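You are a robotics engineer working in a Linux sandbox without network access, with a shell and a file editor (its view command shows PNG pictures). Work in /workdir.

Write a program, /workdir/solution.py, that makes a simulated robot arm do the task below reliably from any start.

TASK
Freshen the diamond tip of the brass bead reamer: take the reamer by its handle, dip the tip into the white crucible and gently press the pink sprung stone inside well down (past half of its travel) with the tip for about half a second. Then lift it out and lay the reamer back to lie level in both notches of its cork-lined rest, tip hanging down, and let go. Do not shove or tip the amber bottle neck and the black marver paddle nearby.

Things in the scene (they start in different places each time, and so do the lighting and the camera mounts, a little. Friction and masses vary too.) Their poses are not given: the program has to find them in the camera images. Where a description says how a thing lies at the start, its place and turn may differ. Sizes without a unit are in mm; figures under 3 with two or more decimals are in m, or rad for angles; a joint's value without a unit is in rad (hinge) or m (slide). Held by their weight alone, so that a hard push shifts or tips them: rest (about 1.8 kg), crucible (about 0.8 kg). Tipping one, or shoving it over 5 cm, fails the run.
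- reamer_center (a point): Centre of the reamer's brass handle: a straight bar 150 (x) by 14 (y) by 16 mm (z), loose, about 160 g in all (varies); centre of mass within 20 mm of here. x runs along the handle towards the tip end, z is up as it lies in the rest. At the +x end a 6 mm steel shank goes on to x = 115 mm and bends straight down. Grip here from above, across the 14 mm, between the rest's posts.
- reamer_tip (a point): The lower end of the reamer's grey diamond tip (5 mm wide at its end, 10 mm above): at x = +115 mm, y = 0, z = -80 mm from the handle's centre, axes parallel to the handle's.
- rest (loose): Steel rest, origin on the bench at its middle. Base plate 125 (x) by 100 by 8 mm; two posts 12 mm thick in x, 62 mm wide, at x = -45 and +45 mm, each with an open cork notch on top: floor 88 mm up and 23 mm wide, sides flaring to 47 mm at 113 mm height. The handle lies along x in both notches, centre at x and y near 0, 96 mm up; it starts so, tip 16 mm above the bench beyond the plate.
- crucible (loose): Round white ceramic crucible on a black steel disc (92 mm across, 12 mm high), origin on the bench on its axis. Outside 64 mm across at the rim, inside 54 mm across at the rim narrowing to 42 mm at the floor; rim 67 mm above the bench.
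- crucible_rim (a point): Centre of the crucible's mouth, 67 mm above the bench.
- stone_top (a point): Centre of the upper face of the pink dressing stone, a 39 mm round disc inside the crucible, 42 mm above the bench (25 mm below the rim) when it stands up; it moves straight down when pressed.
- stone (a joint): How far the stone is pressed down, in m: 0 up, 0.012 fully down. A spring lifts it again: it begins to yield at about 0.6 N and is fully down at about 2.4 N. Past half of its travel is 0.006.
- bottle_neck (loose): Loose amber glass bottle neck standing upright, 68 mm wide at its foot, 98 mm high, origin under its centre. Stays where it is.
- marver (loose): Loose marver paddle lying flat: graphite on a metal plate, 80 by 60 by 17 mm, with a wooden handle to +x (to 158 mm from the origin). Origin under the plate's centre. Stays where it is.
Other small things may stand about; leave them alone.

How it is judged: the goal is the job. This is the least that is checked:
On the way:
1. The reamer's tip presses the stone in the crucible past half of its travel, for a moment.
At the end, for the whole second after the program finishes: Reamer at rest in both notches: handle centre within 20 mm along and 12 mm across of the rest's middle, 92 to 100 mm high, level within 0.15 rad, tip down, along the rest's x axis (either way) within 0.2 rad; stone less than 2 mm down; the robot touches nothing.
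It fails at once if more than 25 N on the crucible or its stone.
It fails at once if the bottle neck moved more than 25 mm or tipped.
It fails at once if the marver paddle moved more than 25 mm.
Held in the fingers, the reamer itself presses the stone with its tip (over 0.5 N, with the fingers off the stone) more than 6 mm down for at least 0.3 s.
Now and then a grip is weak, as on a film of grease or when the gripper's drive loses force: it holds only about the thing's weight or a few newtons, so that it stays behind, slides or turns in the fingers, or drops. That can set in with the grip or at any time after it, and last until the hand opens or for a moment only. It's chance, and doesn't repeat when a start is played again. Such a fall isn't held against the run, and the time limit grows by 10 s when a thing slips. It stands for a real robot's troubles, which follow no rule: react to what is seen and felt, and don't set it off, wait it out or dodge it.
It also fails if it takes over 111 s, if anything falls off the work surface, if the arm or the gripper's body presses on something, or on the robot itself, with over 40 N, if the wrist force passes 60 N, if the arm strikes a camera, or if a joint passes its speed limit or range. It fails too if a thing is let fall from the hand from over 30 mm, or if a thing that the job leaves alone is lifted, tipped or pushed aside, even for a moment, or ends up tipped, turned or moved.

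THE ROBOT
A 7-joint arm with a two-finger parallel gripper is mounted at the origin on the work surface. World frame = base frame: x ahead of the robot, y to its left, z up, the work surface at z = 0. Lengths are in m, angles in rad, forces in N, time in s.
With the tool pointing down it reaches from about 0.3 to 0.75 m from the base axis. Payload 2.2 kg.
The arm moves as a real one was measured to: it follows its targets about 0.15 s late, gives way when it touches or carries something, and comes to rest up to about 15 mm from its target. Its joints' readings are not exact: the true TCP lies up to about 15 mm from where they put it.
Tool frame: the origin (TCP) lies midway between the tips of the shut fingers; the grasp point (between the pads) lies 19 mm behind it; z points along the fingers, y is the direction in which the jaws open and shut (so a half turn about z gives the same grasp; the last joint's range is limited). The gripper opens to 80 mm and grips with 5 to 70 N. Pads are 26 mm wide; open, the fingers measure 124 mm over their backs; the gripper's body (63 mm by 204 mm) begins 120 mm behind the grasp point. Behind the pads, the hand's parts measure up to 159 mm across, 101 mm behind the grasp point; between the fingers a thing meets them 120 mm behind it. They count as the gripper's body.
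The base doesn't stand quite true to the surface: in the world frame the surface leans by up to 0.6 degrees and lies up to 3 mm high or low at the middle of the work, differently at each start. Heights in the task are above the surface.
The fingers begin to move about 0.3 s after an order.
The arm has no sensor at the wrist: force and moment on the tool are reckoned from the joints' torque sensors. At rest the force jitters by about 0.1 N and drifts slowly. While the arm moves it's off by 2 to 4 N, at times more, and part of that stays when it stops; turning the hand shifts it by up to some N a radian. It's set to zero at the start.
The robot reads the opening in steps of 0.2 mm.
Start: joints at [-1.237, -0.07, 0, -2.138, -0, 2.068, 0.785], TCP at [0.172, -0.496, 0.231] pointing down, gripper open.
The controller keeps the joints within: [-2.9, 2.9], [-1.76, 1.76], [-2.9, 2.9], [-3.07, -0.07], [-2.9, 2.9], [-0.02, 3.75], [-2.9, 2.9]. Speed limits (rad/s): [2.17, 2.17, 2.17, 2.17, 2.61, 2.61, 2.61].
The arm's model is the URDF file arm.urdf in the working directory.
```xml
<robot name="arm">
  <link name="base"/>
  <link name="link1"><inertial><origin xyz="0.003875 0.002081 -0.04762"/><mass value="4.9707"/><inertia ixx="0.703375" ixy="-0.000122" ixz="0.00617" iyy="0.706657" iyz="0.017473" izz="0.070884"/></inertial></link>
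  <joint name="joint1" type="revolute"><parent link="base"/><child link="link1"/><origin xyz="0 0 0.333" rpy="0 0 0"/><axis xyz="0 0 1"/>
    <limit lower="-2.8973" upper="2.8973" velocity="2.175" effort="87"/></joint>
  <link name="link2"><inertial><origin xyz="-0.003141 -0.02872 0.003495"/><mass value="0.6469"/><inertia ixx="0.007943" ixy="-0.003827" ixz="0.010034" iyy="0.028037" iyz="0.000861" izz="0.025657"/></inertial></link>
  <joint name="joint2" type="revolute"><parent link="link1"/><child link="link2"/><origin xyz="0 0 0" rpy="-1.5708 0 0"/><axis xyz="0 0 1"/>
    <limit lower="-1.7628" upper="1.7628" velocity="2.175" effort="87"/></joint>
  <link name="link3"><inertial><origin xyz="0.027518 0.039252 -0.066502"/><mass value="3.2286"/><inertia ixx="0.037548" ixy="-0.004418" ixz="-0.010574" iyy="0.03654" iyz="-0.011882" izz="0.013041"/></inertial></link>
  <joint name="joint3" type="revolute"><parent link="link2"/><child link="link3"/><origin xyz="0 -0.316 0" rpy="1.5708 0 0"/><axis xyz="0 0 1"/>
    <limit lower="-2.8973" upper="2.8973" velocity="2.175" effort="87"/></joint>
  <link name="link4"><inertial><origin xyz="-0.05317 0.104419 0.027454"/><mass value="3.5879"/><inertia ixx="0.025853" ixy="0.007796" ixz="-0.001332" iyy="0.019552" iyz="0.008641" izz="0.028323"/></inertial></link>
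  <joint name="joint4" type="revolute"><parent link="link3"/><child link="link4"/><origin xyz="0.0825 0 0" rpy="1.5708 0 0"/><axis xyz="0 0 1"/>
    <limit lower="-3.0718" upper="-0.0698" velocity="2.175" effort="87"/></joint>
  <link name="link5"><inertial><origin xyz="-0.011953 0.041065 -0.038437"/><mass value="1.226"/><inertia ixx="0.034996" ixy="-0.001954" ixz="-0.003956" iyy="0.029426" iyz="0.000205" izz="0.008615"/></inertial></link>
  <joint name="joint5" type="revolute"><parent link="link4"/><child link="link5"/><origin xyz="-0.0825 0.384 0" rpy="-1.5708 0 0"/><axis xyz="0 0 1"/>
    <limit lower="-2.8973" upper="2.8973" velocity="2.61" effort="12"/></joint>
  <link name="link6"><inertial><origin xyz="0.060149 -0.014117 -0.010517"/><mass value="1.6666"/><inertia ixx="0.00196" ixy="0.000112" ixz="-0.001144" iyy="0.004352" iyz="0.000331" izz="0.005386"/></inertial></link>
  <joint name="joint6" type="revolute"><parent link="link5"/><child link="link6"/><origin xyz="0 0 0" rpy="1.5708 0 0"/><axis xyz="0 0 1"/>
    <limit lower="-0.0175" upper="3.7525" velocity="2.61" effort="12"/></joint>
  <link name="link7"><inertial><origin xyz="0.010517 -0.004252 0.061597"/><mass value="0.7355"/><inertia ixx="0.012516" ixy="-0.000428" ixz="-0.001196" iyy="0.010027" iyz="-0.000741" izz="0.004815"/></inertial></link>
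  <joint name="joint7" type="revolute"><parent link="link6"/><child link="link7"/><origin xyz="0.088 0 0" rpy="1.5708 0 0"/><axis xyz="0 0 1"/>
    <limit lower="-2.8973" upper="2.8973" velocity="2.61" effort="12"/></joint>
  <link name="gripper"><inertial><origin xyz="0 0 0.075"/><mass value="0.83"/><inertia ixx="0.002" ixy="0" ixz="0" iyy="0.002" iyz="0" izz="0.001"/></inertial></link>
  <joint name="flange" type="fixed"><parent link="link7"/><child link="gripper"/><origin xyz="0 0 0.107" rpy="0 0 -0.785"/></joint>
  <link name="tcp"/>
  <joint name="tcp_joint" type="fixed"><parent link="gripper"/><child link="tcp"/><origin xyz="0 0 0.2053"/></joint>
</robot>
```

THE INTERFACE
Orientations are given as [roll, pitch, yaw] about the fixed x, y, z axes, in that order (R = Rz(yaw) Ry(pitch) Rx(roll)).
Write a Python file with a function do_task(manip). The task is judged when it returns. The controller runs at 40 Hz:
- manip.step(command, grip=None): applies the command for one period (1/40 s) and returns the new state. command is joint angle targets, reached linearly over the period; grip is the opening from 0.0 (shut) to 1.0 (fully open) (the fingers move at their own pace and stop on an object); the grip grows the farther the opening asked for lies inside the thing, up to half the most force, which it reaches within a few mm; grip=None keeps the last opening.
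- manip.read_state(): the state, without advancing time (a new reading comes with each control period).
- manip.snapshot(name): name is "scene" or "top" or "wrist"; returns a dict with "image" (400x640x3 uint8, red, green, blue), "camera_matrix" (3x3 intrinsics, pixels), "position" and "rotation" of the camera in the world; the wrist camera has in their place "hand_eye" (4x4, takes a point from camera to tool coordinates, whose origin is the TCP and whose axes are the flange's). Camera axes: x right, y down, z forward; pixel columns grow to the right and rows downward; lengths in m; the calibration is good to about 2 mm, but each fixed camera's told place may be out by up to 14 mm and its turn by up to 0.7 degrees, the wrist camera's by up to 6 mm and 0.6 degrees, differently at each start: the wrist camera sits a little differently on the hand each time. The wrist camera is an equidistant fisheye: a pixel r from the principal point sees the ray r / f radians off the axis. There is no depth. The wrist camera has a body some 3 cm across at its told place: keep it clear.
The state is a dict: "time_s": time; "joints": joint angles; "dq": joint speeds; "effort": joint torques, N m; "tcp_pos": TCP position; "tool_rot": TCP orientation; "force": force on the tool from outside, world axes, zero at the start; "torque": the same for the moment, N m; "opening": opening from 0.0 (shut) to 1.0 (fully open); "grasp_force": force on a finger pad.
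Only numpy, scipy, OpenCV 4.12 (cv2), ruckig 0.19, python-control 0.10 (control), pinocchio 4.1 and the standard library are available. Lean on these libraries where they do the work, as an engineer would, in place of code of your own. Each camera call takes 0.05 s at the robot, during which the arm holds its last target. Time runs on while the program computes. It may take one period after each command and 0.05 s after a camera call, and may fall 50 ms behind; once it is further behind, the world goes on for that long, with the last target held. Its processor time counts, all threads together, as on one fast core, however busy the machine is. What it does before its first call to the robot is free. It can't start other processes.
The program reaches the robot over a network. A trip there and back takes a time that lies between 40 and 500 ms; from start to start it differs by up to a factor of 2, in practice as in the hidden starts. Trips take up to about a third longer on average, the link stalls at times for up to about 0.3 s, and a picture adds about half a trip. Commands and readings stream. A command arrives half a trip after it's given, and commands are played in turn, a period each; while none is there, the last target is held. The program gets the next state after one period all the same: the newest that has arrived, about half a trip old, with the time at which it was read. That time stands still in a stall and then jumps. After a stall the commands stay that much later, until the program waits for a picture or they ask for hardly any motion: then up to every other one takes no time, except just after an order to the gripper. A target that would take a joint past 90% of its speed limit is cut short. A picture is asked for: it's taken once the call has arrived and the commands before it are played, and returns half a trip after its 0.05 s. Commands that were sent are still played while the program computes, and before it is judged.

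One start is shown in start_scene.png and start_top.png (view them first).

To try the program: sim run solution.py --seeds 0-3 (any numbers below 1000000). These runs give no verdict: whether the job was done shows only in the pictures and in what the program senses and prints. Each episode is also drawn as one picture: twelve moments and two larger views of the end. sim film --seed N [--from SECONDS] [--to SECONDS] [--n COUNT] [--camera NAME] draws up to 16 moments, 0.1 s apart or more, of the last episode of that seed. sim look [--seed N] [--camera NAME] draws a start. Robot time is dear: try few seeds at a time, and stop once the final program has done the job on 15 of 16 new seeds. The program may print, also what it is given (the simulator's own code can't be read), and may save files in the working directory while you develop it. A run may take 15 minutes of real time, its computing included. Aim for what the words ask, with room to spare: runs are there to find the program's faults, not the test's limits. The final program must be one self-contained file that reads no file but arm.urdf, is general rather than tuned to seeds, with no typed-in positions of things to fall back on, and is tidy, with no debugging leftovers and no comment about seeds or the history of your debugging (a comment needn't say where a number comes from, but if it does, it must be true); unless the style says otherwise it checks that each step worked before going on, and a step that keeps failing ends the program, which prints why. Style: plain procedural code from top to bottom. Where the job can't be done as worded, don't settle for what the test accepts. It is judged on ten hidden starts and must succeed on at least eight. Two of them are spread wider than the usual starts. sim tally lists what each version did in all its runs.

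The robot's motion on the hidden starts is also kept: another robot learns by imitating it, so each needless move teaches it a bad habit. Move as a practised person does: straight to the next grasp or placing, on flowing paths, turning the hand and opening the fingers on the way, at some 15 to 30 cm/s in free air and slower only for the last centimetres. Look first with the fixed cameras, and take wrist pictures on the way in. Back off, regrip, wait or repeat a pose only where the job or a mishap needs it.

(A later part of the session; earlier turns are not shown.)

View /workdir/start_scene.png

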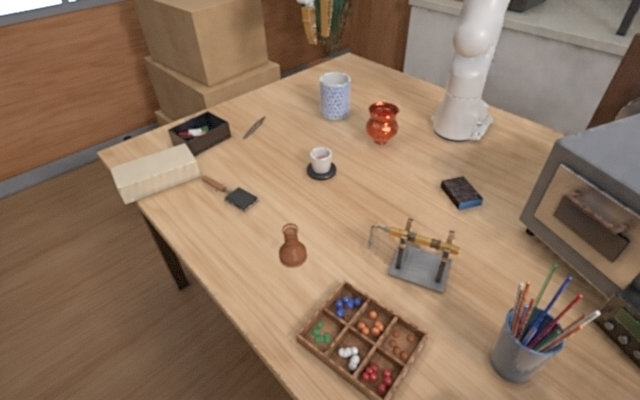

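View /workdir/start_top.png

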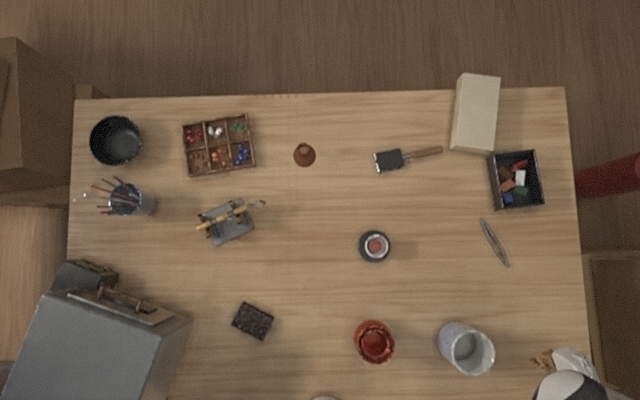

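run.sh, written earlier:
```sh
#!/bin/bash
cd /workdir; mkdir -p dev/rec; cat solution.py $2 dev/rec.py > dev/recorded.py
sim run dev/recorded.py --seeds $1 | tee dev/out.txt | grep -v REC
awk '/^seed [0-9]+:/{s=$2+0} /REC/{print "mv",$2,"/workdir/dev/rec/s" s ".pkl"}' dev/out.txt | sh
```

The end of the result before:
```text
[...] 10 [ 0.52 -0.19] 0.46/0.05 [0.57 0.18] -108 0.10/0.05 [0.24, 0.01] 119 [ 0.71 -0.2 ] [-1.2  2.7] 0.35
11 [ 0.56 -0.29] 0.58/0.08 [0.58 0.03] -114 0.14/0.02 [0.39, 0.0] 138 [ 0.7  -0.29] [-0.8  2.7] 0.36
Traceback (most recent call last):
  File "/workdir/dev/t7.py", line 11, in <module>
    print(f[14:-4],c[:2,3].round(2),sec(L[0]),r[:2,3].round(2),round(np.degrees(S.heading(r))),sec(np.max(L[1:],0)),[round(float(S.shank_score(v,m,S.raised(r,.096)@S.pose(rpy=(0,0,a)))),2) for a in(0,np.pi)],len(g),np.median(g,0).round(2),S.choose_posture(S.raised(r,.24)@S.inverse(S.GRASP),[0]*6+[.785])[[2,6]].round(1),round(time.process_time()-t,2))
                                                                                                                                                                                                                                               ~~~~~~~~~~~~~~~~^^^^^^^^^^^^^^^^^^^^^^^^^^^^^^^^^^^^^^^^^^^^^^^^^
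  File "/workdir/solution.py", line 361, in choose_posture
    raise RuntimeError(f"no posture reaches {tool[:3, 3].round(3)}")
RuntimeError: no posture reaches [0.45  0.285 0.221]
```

```bash
cd /workdir; python3 - <<'E'
s=open('solution.py').read()
def R(a,b):
    global s
    assert a in s,a
    s=s.replace(a,b)
R("np.maximum(r - g, 0)) / 0.2, -0.1, 1)","0.4 * np.maximum(r - g, 0)) / 0.2, 0, 1)")
R("if score < 0.05:","if score < 0.03:")
R("span(1.3, 0.1)","span(1.4, 0.1)")
R("            if room(joints) > 0.15:","            if room(joints) > 0.08:")
R("+ 0.5 * abs(joints[6] - start[6])","+ 0.2 * abs(joints[6] - start[6])")
R('''    """The least distance of any joint from its limits."""
    return np.minimum(joints - MODEL.lowerPositionLimit, MODEL.upperPositionLimit - joints).min()''','''    """The distance of each joint from its nearer limit."""
    return np.minimum(joints - MODEL.lowerPositionLimit, MODEL.upperPositionLimit - joints)''')
R("room(joints) >","room(joints).min() >")
R("room(ahead) < 0.04 or any(abs(ahead - joints) > 0.85 * DT * MODEL.velocityLimit):\n            return None\n","room(ahead)[:6].min() < 0.05:\n            return None\n        ahead[6] = np.clip(ahead[6], -WRIST_STOP, WRIST_STOP)\n        if any(abs(ahead - joints) > 0.85 * DT * MODEL.velocityLimit):\n            return None\n")
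R("SAG_FORCE = 3.4\n","SAG_FORCE = 3.4\nWRIST_STOP = 2.84  # high above the work the last joint may wait here, short of the turn asked for\n")
R("choose_posture(raised(over, 0.05)","choose_posture(raised(over, -0.06)")
R("choose_posture(raised(grasp, 0.14)","choose_posture(raised(grasp, 0.035)")
open('solution.py','w').write(s)
E
OMP_NUM_THREADS=1 python3 dev/t7.py; dev/run.sh 0-2
```

```text
0 [ 0.49 -0.07] 0.64/0.08 [0.6  0.15] -114 0.14/0.01 [0.4, 0.0] 114 [ 0.72 -0.07] [-1.   2.8] 0.39
1 [ 0.48 -0.23] 0.66/0.05 [0.46 0.31] -72 0.07/0.01 [0.17, 0.01] 119 [ 0.72 -0.22] [0.  2.6] 0.35
2 [ 0.54 -0.14] 0.62/0.05 [0.6  0.14] -108 0.08/0.01 [0.32, 0.01] 139 [ 0.69 -0.15] [-0.5  2.8] 0.34
3 [ 0.65 -0.17] 0.55/0.06 [0.56 0.04] -90 0.10/0.02 [0.14, 0.0] 108 [ 0.68 -0.16] [0.  2.4] 0.34
4 [ 0.63 -0.1 ] 0.65/0.08 [0.56 0.06] -108 0.10/0.02 [0.39, 0.0] 139 [ 0.7  -0.09] [0.  2.8] 0.33
5 [ 0.51 -0.19] 0.60/0.05 [0.64 0.07] -102 0.13/0.01 [0.19, 0.0] 126 [ 0.73 -0.2 ] [0.  2.7] 0.34
6 [ 0.56 -0.15] 0.40/0.04 [0.53 0.14] -96 0.10/0.01 [0.24, -0.0] 105 [0.68 0.07] [0.  2.7] 0.33
7 [ 0.48 -0.29] 0.67/0.04 [0.57 0.18] -102 0.10/0.01 [0.38, 0.0] 143 [ 0.68 -0.29] [-0.4  2.8] 0.34
8 [ 0.45 -0.26] 0.57/0.05 [0.56 0.21] -78 0.13/0.03 [0.41, 0.01] 162 [ 0.68 -0.28] [0.  2.5] 0.34
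9 [ 0.44 -0.3 ] 0.56/0.05 [0.61 0.09] -78 0.13/0.02 [0.19, 0.0] 124 [0.71 0.04] [0.  2.3] 0.34
10 [ 0.52 -0.19] 0.46/0.05 [0.57 0.19] -108 0.08/0.04 [0.33, 0.01] 119 [ 0.71 -0.2 ] [-1.   2.8] 0.34
11 [ 0.56 -0.29] 0.58/0.08 [0.58 0.03] -114 0.12/0.02 [0.39, 0.0] 138 [ 0.7  -0.29] [-0.2  2.8] 0.34
seed 0: ran (19.91 s, 0.67 s of it while the program computed)
  peaks (forces smoothed over 0.04 s; joint_speed as a share of its limit): {'wrist_N': 7.42, 'joint_speed': 0.67}
  printed:
    fingers [-2.2, 2.0, -2.6, 8.1, -3.3, -2.1] 0.86
    rest [599.1, 140.3, 1.6, 0.0, 0.0, -1931.1] 0.93
    reamer in rest [4.8, 0.5, 100.4, 0.0, 0.0, 0.6] 0.58
    track [0.7, -0.1, 2.1, 4.4, 4.7, 1.2] 0
    0.1453416149068323 34.992346465587616 [ 0.69  0.41 -0.5  -1.96  0.26  2.31  2.77]
    rest [597.8, 143.8, 2.9, 0.0, 0.0, -1921.9] 0.75
    held [-3.0, -0.4, 3.4, 0.1, 26.1, 7.0] 0.77
    turn (np.float64(1.539059932947292), np.float64(0.2000000000000015))
    held [-0.1, 0.2, -1.3, 0.0, -9.9, -1.4] 0.72
    crucible [495.6, -83.4, 2.9, -17.1, -25.0, 0.2] 0.88
    stone [-0.1, 0.1, -2.3, -0.0, 0.0, 0.0] 1.0
    track [-0.9, 0.4, -0.1, -0.4, 2.8, 1.4] 0
    held [-0.0, 0.2, 0.0, 0.1, -19.5, -5.9] 0.76
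    crucible [489.7, -82.4, 3.4, -16.2, -18.8, 0.1] 0.86
    stone [-0.1, 0.1, -10.1, -0.0, 0.0, 0.0] 1.0
    tip [4.3, -1.3, 33.5, -21.5, -9.5, -1738.0] 0
    held [-0.2, -0.1, -0.7, 0.0, -31.1, -0.8] 0.75
    rest [599.7, 135.9, 5.6, 0.0, 0.0, -1938.5] 0.91
    rest [597.7, 141.5, -2.4, 0.0, 0.0, -1923.2] 0.94
    reamer in rest [4.4, 2.1, 102.8, 0.0, 0.0, -12.6] 0.51
seed 1: ran (23.7 s, 0.66 s of it while the program computed)
  peaks (forces smoothed over 0.04 s; joint_speed as a share of its limit): {'wrist_N': 6.42, 'joint_speed': 0.65}
  printed:
    fingers [-1.0, -3.5, -1.6, 2.3, 1.2, -1.9] 0.8
    rest [468.3, 326.3, 0.8, 0.0, 0.0, -1183.8] 0.93
    reamer in rest [-2.4, -2.9, 98.5, 0.0, 0.0, 1.3] 0.81
    track [-0.6, 0.2, 1.0, -1.8, -7.3, 6.0] 0
    0.1453416149068323 34.999946504831314 [ 0.61  0.25  0.   -2.14 -0.    2.39  2.58]
    rest [464.9, 327.0, 0.5, 0.0, 0.0, -1180.9] 0.77
    held [-1.1, -0.3, 1.0, -0.0, -2.0, 1.9] 0.71
    turn (np.float64(1.1682751043942439), np.float64(1.3322676295501878e-15))
    held [-0.1, 0.1, 0.1, -0.0, -0.0, 1.7] 0.59
    crucible [483.1, -236.4, 4.3, -12.7, 7.3, -0.0] 0.75
    stone [0.0, 0.1, 0.7, 0.0, 0.0, 0.0] 1.0
    track [-1.2, -0.6, 0.3, 1.2, -3.0, 3.5] 0
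    held [-0.2, 0.1, -0.4, -0.0, -14.0, 0.1] 0.64
    crucible [482.1, -231.3, 2.8, -2.9, 20.3, -0.1] 0.69
    stone [0.1, 0.0, -8.4, 0.0, 0.0, 0.0] 0.79
    tip [0.9, -4.1, 33.4, 21.1, -15.9, -1187.4] 0
    held [0.1, -0.0, -0.3, -0.0, -6.6, 4.4] 0.67
    rest [469.2, 323.6, -0.4, 0.0, 0.0, -1188.6] 1.0
    rest [466.6, 324.9, -0.9, 0.0, 0.0, -1185.3] 0.96
    reamer in rest [2.6, 2.1, 99.1, 0.0, 0.0, -10.4] 0.79
seed 2: ran (18.92 s, 0.68 s of it while the program computed)
  peaks (forces smoothed over 0.04 s; joint_speed as a share of its limit): {'wrist_N': 6.82, 'joint_speed': 0.59}
  printed:
    fingers [-2.6, 1.6, 0.2, -4.2, 4.2, 3.6] 0.82
    rest [599.9, 135.9, -0.9, 0.0, 0.0, -1869.3] 0.68
    reamer in rest [1.9, -1.9, 99.2, 0.0, 0.0, -0.7] 0.62
    track [0.2, -0.1, 1.4, 2.7, 3.4, 2.1] 0
    0.1453416149068323 34.999371618032455 [ 0.51  0.38 -0.3  -1.97  0.15  2.33  2.78]
    rest [598.1, 139.1, 0.2, 0.0, 0.0, -1867.6] 0.75
    held [-1.8, -0.3, 2.8, -0.0, 28.7, -0.8] 0.77
    turn (np.float64(1.4311992145912342), np.float64(1.3322676295501878e-15))
    held [-0.3, -0.1, -0.4, 0.1, 29.2, 2.1] 0.65
    crucible [549.5, -154.4, 0.9, -14.0, -15.4, 0.1] 0.9
    stone [-0.1, 0.1, -6.6, 0.0, 0.0, 0.0] 1.0
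    track [-1.3, 0.9, -0.6, -0.6, 2.1, 1.9] 0
    held [0.1, 0.0, 0.5, -0.0, -14.2, 1.3] 0.76
    crucible [547.9, -153.3, -0.1, -12.5, -16.3, 0.1] 0.86
    stone [-0.1, 0.1, -9.7, -0.0, 0.0, 0.0] 0.96
    tip [0.6, -0.7, 35.4, -19.8, -9.1, -1869.7] 0
    held [0.0, -0.0, -0.1, -0.1, -15.7, 3.0] 0.82
    rest [601.1, 134.1, -3.2, 0.0, 0.0, -1876.7] 0.84
    rest [598.6, 136.4, -8.0, 0.0, 0.0, -1866.6] 0.83
    reamer in rest [2.7, 1.8, 105.9, 0.0, 0.0, -8.4] 0.6
seed 0 drawn, picture: /workdir/pics/film_7_0.png
seed 1 drawn, picture: /workdir/pics/film_7_1.png
seed 2 drawn, picture: /workdir/pics/film_7_2.png
3 run
Traceback (most recent call last):
  File "/workdir/dev/t7.py", line 11, in <module>
    print(f[14:-4],c[:2,3].round(2),sec(L[0]),r[:2,3].round(2),round(np.degrees(S.heading(r))),sec(np.max(L[1:],0)),[round(float(S.shank_score(v,m,S.raised(r,.096)@S.pose(rpy=(0,0,a)))),2) for a in(0,np.pi)],len(g),np.median(g,0).round(2),S.choose_posture(S.raised(r,.24)@S.inverse(S.GRASP),[0]*6+[.785])[[2,6]].round(1),round(time.process_time()-t,2))
                                                                                                                                                                                                                                               ~~~~~~~~~~~~~~~~^^^^^^^^^^^^^^^^^^^^^^^^^^^^^^^^^^^^^^^^^^^^^^^^^
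  File "/workdir/solution.py", line 362, in choose_posture
    raise RuntimeError(f"no posture reaches {tool[:3, 3].round(3)}")
RuntimeError: no posture reaches [0.45  0.285 0.221]
```

View /workdir/pics/film_7_2.png

```bash
cd /workdir; sed -i 's/S.raised(r,.24)/S.raised(r,.13)/' dev/t7.py; OMP_NUM_THREADS=1 python3 dev/t7.py | tail -38
cat > dev/replay.py <<'E'
"""Replay recorded pictures through the program (open loop) and draw the fits."""
import sys; sys.path.insert(0,'/workdir')
import solution as S, pickle,cv2,numpy as np
from types import SimpleNamespace as NS
fit0=S.fit
def replay(seed):
    d=pickle.load(open(f'/workdir/dev/rec/s{seed}.pkl','rb')); st=dict(i=-1); fits={}
    def snap(n):
        st['i']+=1; assert d['pics'][st['i']][0]==n; return d['pics'][st['i']][1]
    rs=lambda *a:d['pics'][max(st['i'],0)][2]
    def fit(v,m,f,s,*a):
        r=fit0(v,m,f,s,*a); e,n,ok,_=S.find_edges(v,m,r[0],2); fits.setdefault(st['i'],[]).append((S.project(v,S.apply(r[0],m[:,:3])),e,ok,n,m,v,r[0])); return r
    S.fit=fit
    try: S.do_task(NS(step=rs,read_state=rs,snapshot=snap))
    except (IndexError,AssertionError) as e: print('replay ended',repr(e))
    return d,fits
def draw(im,fits,box,f):
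    x0,y0,x1,y1=box; o=cv2.resize(np.ascontiguousarray(im[y0:y1,x0:x1,::-1]),None,fx=f,fy=f,interpolation=cv2.INTER_CUBIC)
    for a,b,ok,*_ in fits:
        for P,c in((a,(0,255,0)),(b[ok],(255,0,0))):
            for p in P: cv2.circle(o,tuple(int(t) for t in np.clip((p-[x0,y0]+.5)*f,-1e4,1e4)),1,c,-1)
    return o
if __name__=='__main__':
    rows=[]
    for s in sys.argv[1].split(','):
        print('==',s); d,F=replay(s); rows.append(np.hstack([draw(d['pics'][int(i)][1]['image'],F.get(int(i),[]),eval(sys.argv[3]),float(sys.argv[4])) for i in sys.argv[2].split(',')]))
    cv2.imwrite('/workdir/dev/m.png',np.vstack(rows))
E
python3 dev/replay.py 1,2 2,3,4,5 235,0,385,260 3.3 >/dev/null
```

View /workdir/dev/m.png

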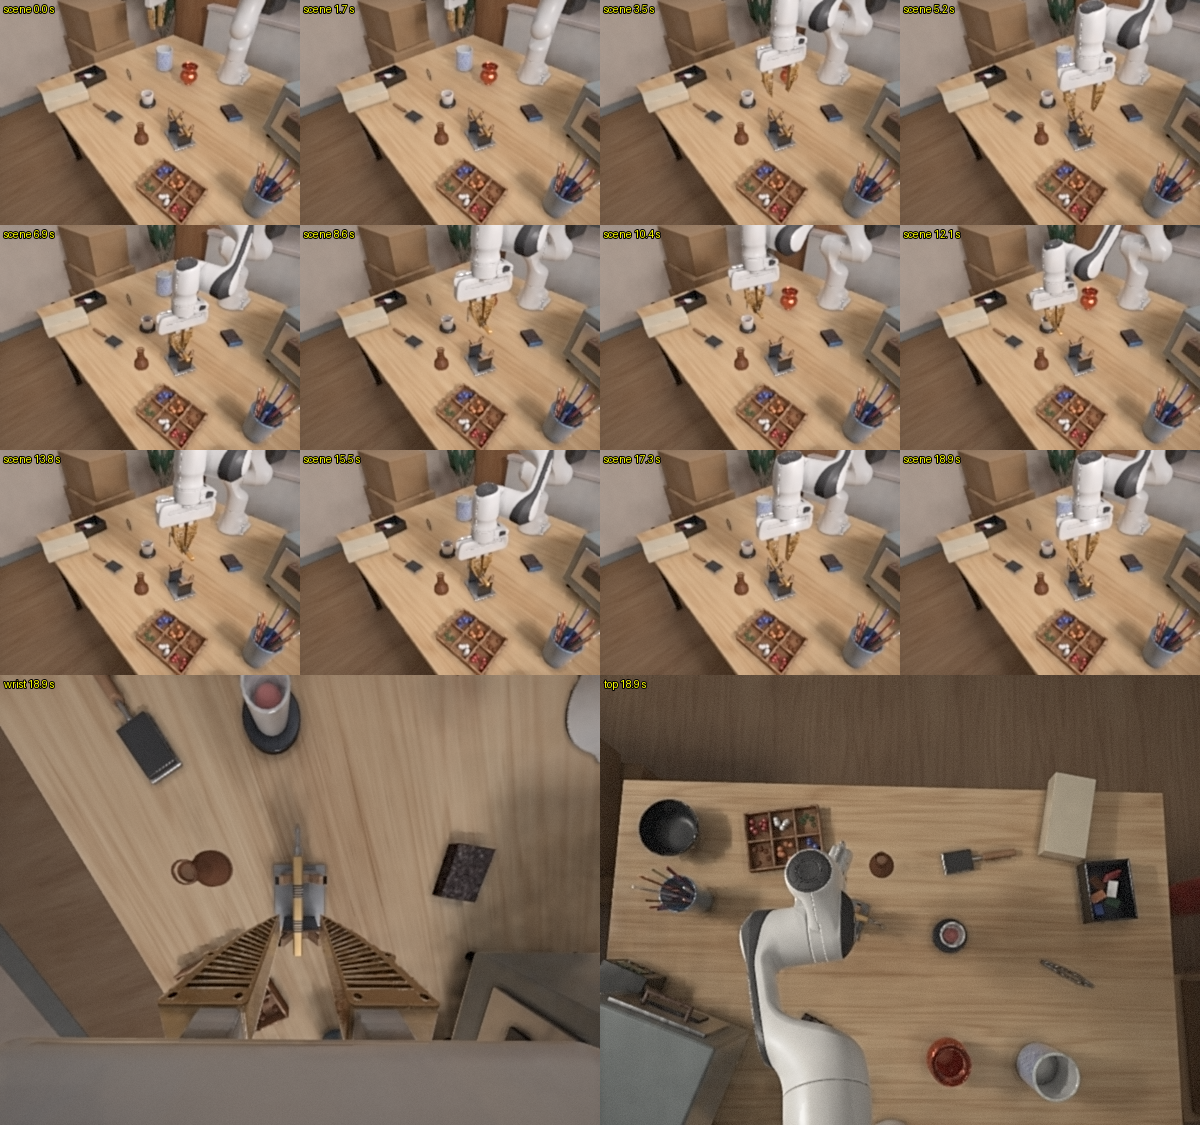

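```text
12 [ 0.68 -0.21] 0.65/0.04 [0.45 0.29] -102 0.11/0.02 [0.39, 0.0] 137 [ 0.71 -0.21] [-1.3  2.8] 0.36
13 [ 0.63 -0.24] 0.50/0.03 [0.61 0.24] -102 0.10/0.01 [0.32, 0.0] 27 [ 0.72 -0.59] [-0.4  2.8] 0.36
14 [ 0.69 -0.12] 0.63/0.04 [0.5  0.22] -78 0.10/0.01 [0.22, 0.05] 143 [0.74 0.04] [0.  2.6] 0.35
15 [ 0.61 -0.24] 0.38/0.04 [0.53 0.24] -114 0.11/0.01 [0.45, 0.0] 13 [ 0.71 -0.59] [-1.2  2.8] 0.35
16 [ 0.56 -0.13] 0.55/0.06 [0.58 0.12] -96 0.12/0.02 [0.23, 0.01] 107 [0.68 0.04] [0.  2.7] 0.35
17 [ 0.61 -0.34] 0.49/0.04 [0.68 0.03] -96 0.08/0.01 [0.22, 0.01] 108 [ 0.65 -0.34] [0.  2.5] 0.35
18 [ 0.67 -0.28] 0.60/0.05 [0.58 0.16] -114 0.09/0.01 [0.46, 0.02] 153 [ 0.71 -0.29] [-0.8  2.8] 0.35
19 [ 0.46 -0.05] 0.42/0.04 [0.57 0.22] -108 0.09/0.02 [0.31, 0.0] 64 [0.74 0.02] [-0.8  2.8] 0.35
20 [ 0.57 -0.24] 0.47/0.04 [0.62 0.04] -90 0.07/0.02 [0.44, 0.0] 119 [ 0.74 -0.05] [0.  2.4] 0.36
21 [ 0.54 -0.1 ] 0.47/0.04 [0.56 0.09] -108 0.09/0.02 [0.36, 0.0] 91 [ 0.71 -0.05] [-0.1  2.8] 0.35
22 [ 0.49 -0.3 ] 0.56/0.05 [0.6  0.09] -84 0.12/0.02 [0.42, 0.0] 99 [ 0.73 -0.04] [0.  2.4] 0.36
23 [ 0.71 -0.17] 0.51/0.08 [0.63 0.21] -108 0.06/0.01 [0.57, 0.0] 155 [ 0.7  -0.53] [-0.6  2.8] 0.35
24 [ 0.54 -0.07] 0.48/0.04 [0.52 0.2 ] -90 0.07/0.01 [0.47, 0.01] 131 [ 0.7  -0.55] [0.  2.7] 0.35
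25 [ 0.6  -0.19] 0.31/0.03 [0.47 0.03] -96 0.13/0.01 [0.12, 0.0] 40 [ 0.73 -0.57] [0.  2.5] 0.36
26 [ 0.47 -0.21] 0.53/0.05 [0.5  0.08] -84 0.09/0.01 [0.28, 0.0] 111 [ 0.71 -0.2 ] [0.  2.4] 0.36
27 [ 0.65 -0.25] 0.60/0.08 [0.48 0.08] -102 0.10/0.02 [0.5, 0.0] 167 [ 0.71 -0.26] [0.  2.7] 0.36
28 [ 0.66 -0.16] 0.59/0.08 [0.54 0.1 ] -114 0.11/0.01 [0.16, 0.0] 196 [ 0.69 -0.16] [-0.8  2.8] 0.36
29 [ 0.62 -0.32] 0.65/0.05 [0.54 0.01] -102 0.12/0.02 [0.27, 0.0] 133 [ 0.71 -0.32] [0.  2.6] 0.35
30 [ 0.54 -0.23] 0.60/0.04 [0.46 0.04] -84 0.09/0.01 [0.19, 0.05] 116 [ 0.72 -0.23] [0.  2.3] 0.35
31 [ 0.65 -0.25] 0.55/0.07 [0.63 0.12] -90 0.05/0.01 [0.39, 0.0] 179 [ 0.68 -0.51] [0.  2.5] 0.36
32 [ 0.61 -0.25] 0.63/0.03 [0.54 0.04] -96 0.10/0.01 [0.39, 0.01] 152 [ 0.75 -0.53] [0.  2.5] 0.36
33 [ 0.58 -0.16] 0.73/0.04 [0.5  0.02] -78 0.10/0.02 [0.5, -0.02] 85 [0.8 0. ] [0.  2.2] 0.35
34 [ 0.54 -0.1 ] 0.36/0.03 [0.5  0.08] -84 0.06/0.01 [0.26, 0.02] 100 [ 0.7 -0.1] [0.  2.4] 0.36
35 [ 0.56 -0.24] 0.49/0.03 [0.56 0.04] -66 0.08/0.01 [0.12, 0.0] 122 [ 0.68 -0.24] [0. 2.] 0.36
36 [ 0.63 -0.13] 0.51/0.04 [0.46 0.17] -96 0.11/0.01 [0.49, 0.0] 82 [0.74 0.07] [0.  2.8] 0.36
37 [ 0.59 -0.3 ] 0.53/0.08 [0.64 0.05] -78 0.07/0.02 [0.25, 0.0] 161 [ 0.7  -0.31] [0.  2.2] 0.36
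38 [ 0.52 -0.3 ] 0.41/0.04 [0.52 0.03] -84 0.10/0.02 [0.18, 0.0] 93 [ 0.76 -0.02] [0.  2.3] 0.37
39 [ 0.59 -0.22] 0.60/0.04 [0.47 0.12] -96 0.10/0.01 [0.37, 0.01] 137 [ 0.71 -0.52] [0.  2.7] 0.36
40 [ 0.53 -0.24] 0.52/0.03 [0.55 0.15] -108 0.08/0.01 [0.29, 0.0] 93 [ 0.7  -0.08] [-0.6  2.8] 0.36
41 [ 0.6  -0.29] 0.48/0.05 [0.55 0.17] -108 0.06/0.01 [0.47, 0.0] 37 [ 0.71 -0.58] [-0.7  2.8] 0.36
42 [ 0.64 -0.23] 0.42/0.03 [0.52 0.19] -84 0.07/0.02 [0.07, 0.01] 121 [ 0.72 -0.22] [0.  2.6] 0.36
43 [ 0.57 -0.31] 0.70/0.03 [0.48 0.02] -78 0.10/0.01 [0.36, 0.0] 107 [ 0.72 -0.07] [0.  2.2] 0.37
44 [ 0.65 -0.19] 0.58/0.06 [0.55 0.05] -66 0.11/0.01 [0.22, 0.01] 164 [ 0.71 -0.21] [0. 2.] 0.36
45 [ 0.61 -0.14] 0.63/0.10 [0.47 0.2 ] -78 0.03/0.02 [0.29, -0.0] 146 [ 0.79 -0.02] [0.  2.5] 0.36
46 [ 0.52 -0.19] 0.51/0.07 [0.61 0.18] -78 0.07/0.01 [0.22, 0.0] 88 [ 0.77 -0.01] [0.  2.4] 0.35
47 [ 0.71 -0.16] 0.64/0.06 [0.54 0.15] -108 0.07/0.01 [0.25, 0.01] 160 [ 0.73 -0.16] [-0.7  2.8] 0.36
48 [ 0.56 -0.16] 0.70/0.05 [0.65 0.03] -84 0.08/0.01 [0.38, 0.0] 151 [ 0.78 -0.07] [0.  2.3] 0.35
49 [ 0.47 -0.34] 0.49/0.04 [0.46 0.03] -84 0.12/0.01 [0.36, -0.0] 99 [ 0.71 -0.34] [0.  2.3] 0.35
```

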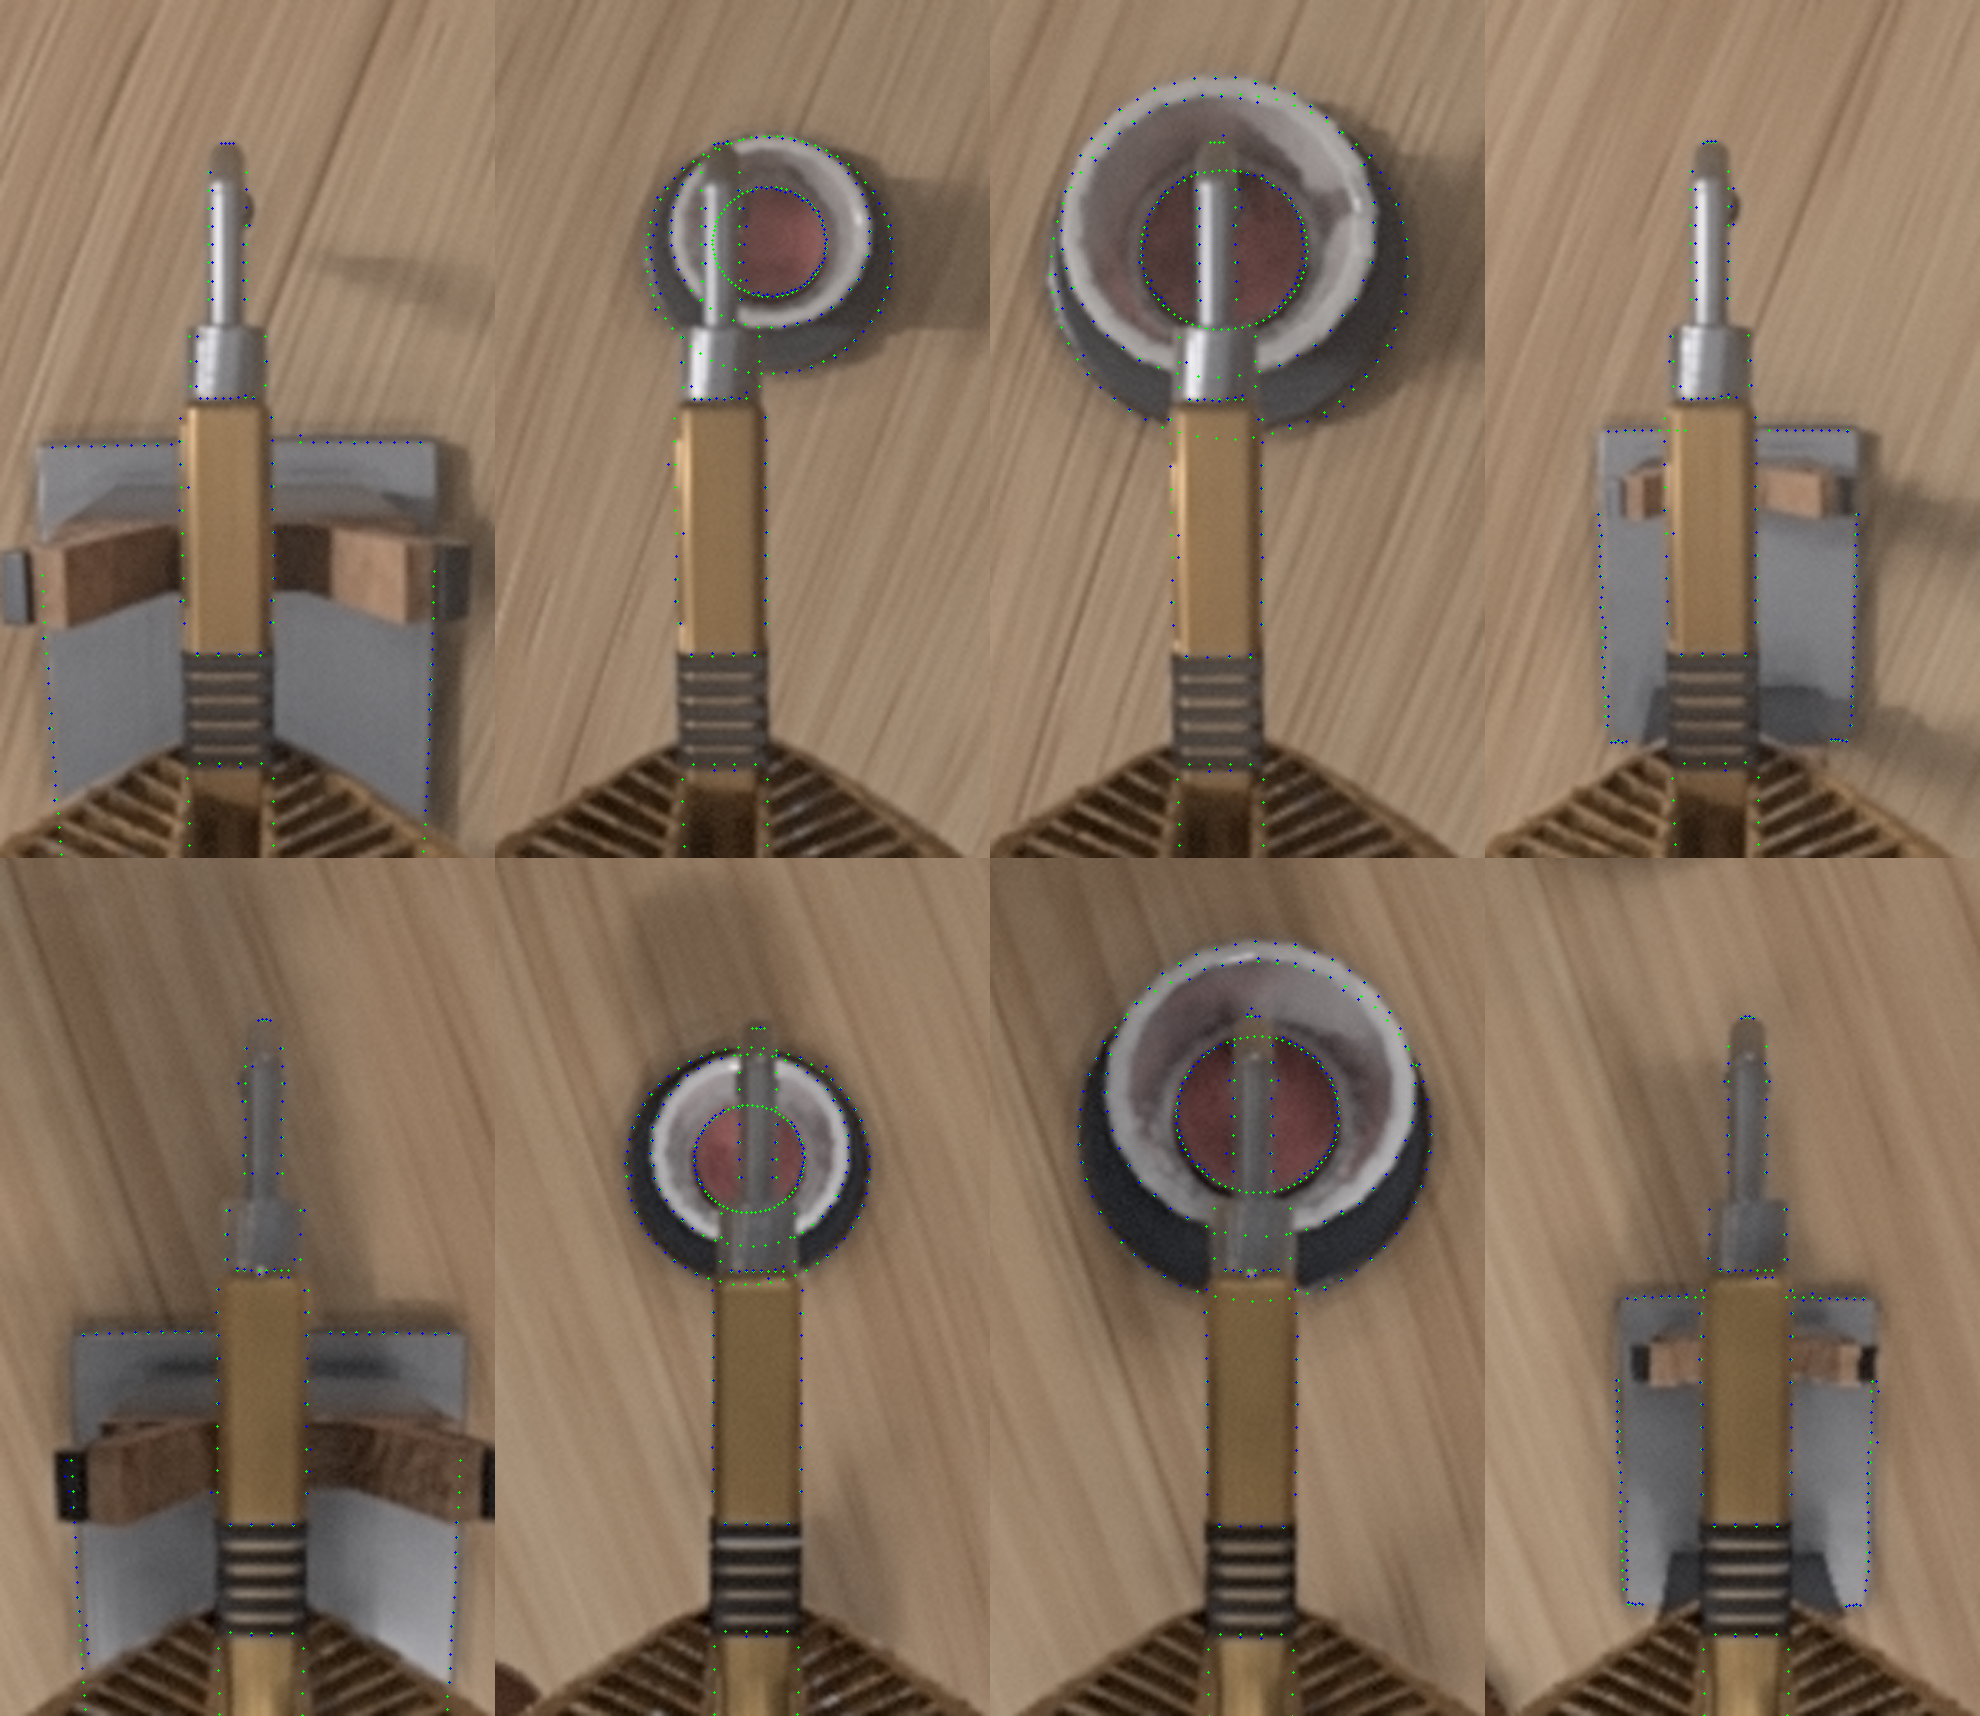

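```bash
cd /workdir; cat > dev/ed.py <<'E'
s=open('/workdir/solution.py').read()
def R(a,b):
    global s
    assert a in s,a
    s=s.replace(a,b); open('/workdir/solution.py','w').write(s)
def B(a,z,b):
    global s
    i=s.index(a); j=s.index(z,i) if z else len(s)
    s=s[:i]+b+s[j:]; open('/workdir/solution.py','w').write(s)
E
PYTHONPATH=dev python3 - <<'E'
from ed import *
B('    grey, yellow = plan_view','    score, yaw, place','''    grey = plan_view(view, maps.grey, 0.008)
    brass = plan_view(view, maps.yellow - 0.5 * maps.grey, 0.102)
    found = []
    for yaw in np.arange(0, np.pi, np.pi / 30):
        u = abs(KERNEL_X * np.cos(yaw) + KERNEL_Y * np.sin(yaw))
        v = KERNEL_Y * np.cos(yaw) - KERNEL_X * np.sin(yaw)
        beyond = np.maximum(u - 0.0625, abs(v) - 0.050)
        score = stands_out(brass, (u < 0.075) & (abs(v) < 0.006), (u < 0.075) & (abs(abs(v) - 0.015) < 0.005))
        for half in (v > 0, v < 0):
            score *= stands_out(grey, half & (beyond < 0), half & (abs(beyond - 0.009) < 0.006))
        found.append((score.max(), yaw, best_cell(score)))
''')
R("amber=np.clip(np.minimum((r - g) / 0.2, -g / 0.5), 0, 1))","amber=np.clip(np.minimum((r - g) / 0.12, -g / 0.4), 0, 1))")
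R("def spot_glassware(view, maps):","def spot_glassware(view, maps, crucible):")
R("    return BENCH[::2, ::2][mask","    mask[np.linalg.norm(BENCH - crucible[:2, 3], axis=-1) < 0.046] = 0\n    return BENCH[::2, ::2][mask")
R("line((117.5, -1, -2), (117.5, 1, -2)","line((117.5, -1, -6), (117.5, 1, -6)")
B("def fit(","    share = ",'''def fit(view, model, frame, slack, swell=0.0):
    """Refine a pose, letting it shift and turn by about slack along and about its own axes, and
    letting the whole outline lie about swell pixels outside or inside the model's.

    Returns the pose and the share of the outline in sight that lies on a matching edge.
    """
    change = np.zeros(7)
    for reach in (4, 3, 2):
        now = frame @ nudges(change[:6] * slack)[0]
        edge, normal, found, in_sight = find_edges(view, model, now, reach)
        for _ in range(4):
            trials = change + 1e-3 * np.eye(8, 7, -1)
            pixels = project(view, apply(frame @ nudges(trials[:, :6] * slack), model[:, :3]))
            misses = ((pixels - edge) * normal).sum(-1) + swell * trials[:, 6:]
            miss, slopes = misses[0], (misses[1:] - misses[0]) / 1e-3
            weighted = slopes * found / (1 + (4 * miss / reach) ** 2)
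            change -= np.linalg.solve(weighted @ slopes.T + np.eye(7), weighted @ miss + change)
''')
R("return frame @ nudges(change * slack)[0], share","return frame @ nudges(change[:6] * slack)[0], share")
R('''    scene = SimpleNamespace(rest=spot_rest(top, maps), crucible=spot_crucible(top, maps),
                            glassware=spot_glassware(top, maps))''','''    scene = SimpleNamespace(rest=spot_rest(top, maps), crucible=spot_crucible(top, maps))
    scene.glassware = spot_glassware(top, maps, scene.crucible)''')
E
sed -i 's/spot_glassware(v,m)/spot_glassware(v,m,c)/; s/(g\[:,1\]<.2)/(abs(g[:,1])<.15)/; s/%.2f\/%.2f/%.3f\/%.3f/' dev/t7.py; OMP_NUM_THREADS=1 python3 dev/t7.py
cat > dev/t8.py <<'E'
from replay import *
import glob,io,contextlib
np.set_printoptions(suppress=True,linewidth=200,precision=1)
C=[]
with contextlib.redirect_stdout(io.StringIO()):
  for f in sorted(glob.glob('dev/p1_*')):
    d=pickle.load(open(f,'rb')); r=NS(mount=None,joints=d['log'][0][0],sense=0,lead=0,grip=1)
    for i in (1,4,5,6):
        _,p,_,s,_=d['pics'][i]; r.manip=NS(snapshot=lambda n:p,read_state=lambda:s,step=lambda *a:s); v=S.wrist_view(r)
        if i>1:
            c=S.see_crucible(v,S.pose(d['c']),.045); u=int(S.project(v,S.apply(c,[0,0,.042]))[0]); v.clear[:,u-9:u+10]=0; C.append(('up',v,S.see_crucible(v,c,.003)))
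  for s in (0,1,2):
    d,F=replay(s); C+=[(n,F[i][1][5],F[i][1][6]) for n,i in(('hover',3),('PRESS',4))]
for n,v,c in C:
    R,G,B=cv2.split(v.image); o=[]
    for im in (v.image,cv2.merge([R-G]*3),cv2.merge([(R-G)/np.sqrt(R+G+1)*14]*3),cv2.merge([(R-G)/(R+G+10)*200]*3)):
        w=NS(**vars(v)); w.image=im
        o.append([1000*(c-fit0(w,S.STONE,c@S.pose((0,0,-.006)),[0,0,.03,0,0,0],sw)[0])[2,3] for sw in(0,.3,2)])
    print(n,*np.array(o))
E
python3 dev/t8.py
```

```text
0 [ 0.49 -0.07] 0.642/0.078 [0.6  0.15] -114 0.169/0.026 [0.4, 0.0] 83 [ 0.75 -0.02] [-0.7  2.8] 0.54
1 [ 0.48 -0.23] 0.655/0.048 [0.46 0.31] -72 0.118/0.054 [0.16, 0.02] 89 [0.74 0.07] [0.  2.6] 0.51
2 [ 0.54 -0.14] 0.619/0.053 [0.6  0.14] -108 0.114/0.063 [0.32, 0.01] 87 [0.73 0.04] [-0.3  2.8] 0.51
3 [ 0.65 -0.17] 0.546/0.063 [0.56 0.04] -90 0.135/0.031 [0.14, 0.0] 93 [ 0.77 -0.02] [0.  2.4] 0.51
4 [ 0.63 -0.1 ] 0.646/0.080 [0.56 0.05] -108 0.149/0.029 [0.34, 0.0] 93 [0.74 0.02] [0.  2.8] 0.51
5 [ 0.51 -0.19] 0.596/0.054 [0.64 0.07] -102 0.138/0.069 [0.19, 0.0] 72 [0.77 0.05] [0.  2.7] 0.5
6 [ 0.56 -0.15] 0.397/0.037 [0.53 0.14] -96 0.160/0.019 [0.24, -0.0] 94 [0.69 0.08] [0.  2.7] 0.5
7 [ 0.48 -0.29] 0.665/0.044 [0.57 0.18] -102 0.118/0.021 [0.38, 0.0] 89 [ 0.76 -0.02] [-0.2  2.8] 0.51
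8 [ 0.45 -0.26] 0.567/0.053 [0.56 0.21] -78 0.160/0.063 [0.37, 0.01] 98 [ 0.7  -0.02] [0.  2.5] 0.51
9 [ 0.44 -0.3 ] 0.564/0.047 [0.61 0.09] -78 0.168/0.072 [0.19, 0.0] 95 [0.73 0.06] [0.  2.3] 0.51
10 [ 0.52 -0.19] 0.458/0.048 [0.57 0.19] -108 0.088/0.075 [0.28, 0.01] 91 [0.74 0.04] [-0.6  2.8] 0.5
11 [ 0.56 -0.29] 0.575/0.082 [0.58 0.03] -114 0.131/0.033 [0.39, 0.0] 95 [0.74 0.01] [-0.1  2.8] 0.5
12 [ 0.68 -0.21] 0.654/0.037 [0.45 0.28] -108 0.112/0.091 [0.28, 0.0] 93 [ 0.74 -0.04] [-1.4  2.8] 0.5
13 [ 0.63 -0.24] 0.498/0.034 [0.61 0.23] -102 0.128/0.022 [0.26, 0.0] 52 [ 0.73 -0.  ] [-0.4  2.8] 0.51
14 [ 0.69 -0.12] 0.626/0.044 [0.5  0.22] -78 0.105/0.081 [0.22, 0.03] 102 [0.77 0.06] [0.  2.6] 0.51
15 [ 0.61 -0.24] 0.383/0.045 [0.53 0.24] -114 0.130/0.036 [0.43, 0.0] 44 [0.74 0.01] [-1.2  2.8] 0.51
16 [ 0.56 -0.13] 0.552/0.064 [0.58 0.12] -96 0.147/0.023 [0.24, 0.01] 95 [0.68 0.05] [0.  2.7] 0.51
17 [ 0.61 -0.34] 0.486/0.036 [0.68 0.02] -96 0.070/0.018 [0.21, 0.01] 19 [0.66 0.14] [0.  2.5] 0.51
18 [ 0.67 -0.28] 0.601/0.047 [0.59 0.17] -114 0.123/0.034 [0.5, 0.02] 78 [0.77 0.04] [-0.8  2.8] 0.51
19 [ 0.46 -0.05] 0.419/0.043 [0.57 0.22] -108 0.102/0.075 [0.31, 0.0] 62 [0.75 0.03] [-0.8  2.8] 0.51
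20 [ 0.57 -0.24] 0.466/0.043 [0.62 0.04] -90 0.126/0.034 [0.44, 0.0] 94 [ 0.75 -0.04] [0.  2.4] 0.51
21 [ 0.54 -0.1 ] 0.473/0.044 [0.56 0.09] -108 0.099/0.054 [0.42, 0.0] 79 [ 0.72 -0.02] [-0.2  2.8] 0.51
22 [ 0.49 -0.3 ] 0.562/0.046 [0.6  0.09] -84 0.130/0.019 [0.42, 0.0] 72 [ 0.75 -0.02] [0.  2.4] 0.5
23 [ 0.71 -0.17] 0.506/0.083 [0.62 0.21] -108 0.118/0.065 [0.57, 0.0] 94 [ 0.7  -0.01] [-0.6  2.8] 0.5
24 [ 0.54 -0.07] 0.485/0.036 [0.52 0.2 ] -90 0.087/0.032 [0.43, 0.0] 98 [ 0.75 -0.08] [0.  2.7] 0.5
25 [ 0.6  -0.19] 0.306/0.029 [0.47 0.03] -96 0.133/0.025 [0.1, 0.0] 49 [0.7  0.01] [0.  2.5] 0.5
26 [ 0.47 -0.21] 0.530/0.050 [0.5  0.08] -84 0.132/0.026 [0.28, 0.0] 93 [0.81 0.02] [0.  2.4] 0.5
27 [ 0.65 -0.25] 0.595/0.080 [0.48 0.08] -102 0.139/0.016 [0.5, 0.0] 97 [0.77 0.05] [0.  2.7] 0.5
28 [ 0.66 -0.16] 0.593/0.085 [0.54 0.09] -114 0.160/0.039 [0.17, 0.0] 94 [ 0.74 -0.03] [-0.8  2.8] 0.5
29 [ 0.62 -0.32] 0.648/0.048 [0.54 0.01] -102 0.134/0.011 [0.26, 0.0] 101 [0.74 0.05] [0.  2.6] 0.5
30 [ 0.54 -0.23] 0.602/0.037 [0.45 0.05] -84 0.125/0.022 [0.2, 0.05] 93 [ 0.74 -0.02] [0.  2.4] 0.5
31 [ 0.65 -0.25] 0.550/0.067 [0.63 0.12] -90 0.087/0.032 [0.36, -0.0] 93 [0.74 0.01] [0.  2.5] 0.5
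32 [ 0.61 -0.25] 0.629/0.034 [0.54 0.04] -96 0.126/0.016 [0.34, 0.01] 100 [0.8  0.08] [0.  2.5] 0.5
33 [ 0.58 -0.16] 0.732/0.045 [0.5  0.02] -78 0.120/0.016 [0.5, -0.02] 103 [0.82 0.01] [0.  2.2] 0.5
34 [ 0.54 -0.1 ] 0.361/0.030 [0.5  0.08] -84 0.096/0.033 [0.26, 0.02] 69 [ 0.74 -0.03] [0.  2.4] 0.5
35 [ 0.56 -0.24] 0.491/0.029 [0.56 0.04] -72 0.116/0.012 [0.13, 0.0] 71 [ 0.73 -0.02] [0.  2.1] 0.5
36 [ 0.63 -0.13] 0.511/0.038 [0.46 0.17] -96 0.153/0.033 [0.49, 0.0] 95 [0.76 0.09] [0.  2.8] 0.5
37 [ 0.59 -0.3 ] 0.532/0.082 [0.64 0.05] -78 0.106/0.018 [0.25, 0.0] 100 [ 0.75 -0.05] [0.  2.2] 0.5
38 [ 0.52 -0.3 ] 0.407/0.039 [0.53 0.02] -84 0.140/0.034 [0.14, 0.0] 68 [ 0.78 -0.01] [0.  2.3] 0.51
39 [ 0.59 -0.22] 0.600/0.045 [0.47 0.12] -102 0.118/0.066 [0.41, 0.0] 99 [0.76 0.01] [0.  2.8] 0.51
40 [ 0.53 -0.24] 0.523/0.027 [0.55 0.14] -108 0.099/0.032 [0.21, 0.0] 87 [ 0.72 -0.07] [-0.6  2.8] 0.51
41 [ 0.6  -0.29] 0.483/0.052 [0.55 0.17] -108 0.110/0.016 [0.47, 0.0] 76 [0.82 0.01] [-0.7  2.8] 0.51
42 [ 0.64 -0.23] 0.420/0.029 [0.52 0.19] -84 0.096/0.044 [0.05, 0.0] 79 [0.76 0.03] [0.  2.6] 0.51
43 [ 0.57 -0.31] 0.704/0.035 [0.48 0.02] -78 0.155/0.021 [0.36, 0.0] 97 [ 0.74 -0.04] [0.  2.2] 0.51
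44 [ 0.65 -0.19] 0.576/0.058 [0.55 0.04] -66 0.149/0.027 [0.21, 0.0] 100 [0.74 0.09] [0. 2.] 0.51
45 [ 0.61 -0.14] 0.635/0.101 [0.47 0.19] -78 0.102/0.024 [0.27, -0.0] 104 [ 0.8  -0.01] [0.  2.5] 0.51
46 [ 0.52 -0.19] 0.511/0.074 [0.61 0.18] -78 0.112/0.022 [0.16, 0.0] 97 [0.79 0.  ] [0.  2.4] 0.51
47 [ 0.71 -0.16] 0.640/0.056 [0.54 0.15] -108 0.119/0.014 [0.25, 0.01] 103 [0.76 0.05] [-0.7  2.8] 0.51
48 [ 0.56 -0.16] 0.702/0.051 [0.65 0.03] -84 0.116/0.014 [0.35, 0.0] 104 [ 0.8  -0.06] [0.  2.3] 0.51
49 [ 0.47 -0.34] 0.491/0.036 [0.46 0.03] -84 0.146/0.016 [0.36, -0.0] 67 [0.74 0.02] [0.  2.3] 0.51
up [-0.7 -0.5  8.7] [ 0.2 -0.2 -0.4] [-0.   2.3  4.8] [-0.3  2.3  5.7]
up [-1.1 -1.3  4.8] [-1.6 -2.5 -2.8] [-1.  -1.   2.5] [-1.3 -0.4  4.2]
up [0.3 1.3 5. ] [-1.1 -1.8 -2.1] [-2.  -2.3 -2.4] [-2.5 -2.8 -1.6]
up [ 0.7  2.6 16.9] [2.6 1.9 1.5] [1.7 5.  9.3] [ 1.   4.9 10.9]
up [-0.2  3.8 15.8] [1.5 0.7 0.5] [1.1 3.4 8.7] [ 0.3  3.  10.3]
up [ 1.9  2.4 15. ] [ 0.1 -0.5 -0.6] [-1.   1.2  6.7] [-1.9  0.7  8. ]
up [ 1.9  1.9 11.7] [ 0.4 -0.2 -0.4] [2.4 8.3 9.6] [ 2.9 11.  11.8]
up [ 2.1  4.7 10.7] [ 0.4 -0.1 -0.4] [0.6 6.8 8.3] [ 1.3  9.1 10.5]
up [0.4 1.2 7.9] [0.6 0.1 0. ] [0.4 3.7 5.4] [0.1 4.9 6. ]
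hover [-2.2  3.  17.3] [3.4 2.6 2.1] [2.  4.3 8.9] [1.4 3.5 9.6]
PRESS [ 8.1  8.8 16.3] [9.9 8.8 8.3] [ 9.7 10.1 13.1] [ 9.6 10.2 14.1]
hover [-0.4 -0.6 -0.8] [ 0.1 -1.  -1.2] [1.  5.4 7.6] [0.6 5.  8.4]
PRESS [ 6.   6.7 10.8] [8.9 6.9 5. ] [7.9 7.9 7.9] [ 7.8  8.1 10.6]
hover [ 1.   3.7 17.7] [6.8 5.5 3. ] [ 6.7  8.3 12.1] [ 7.2  8.8 14.7]
PRESS [ 7.5  7.9 15.3] [9.4 8.5 7.3] [ 9.5 10.3 13.8] [ 9.8 10.3 14.8]
```

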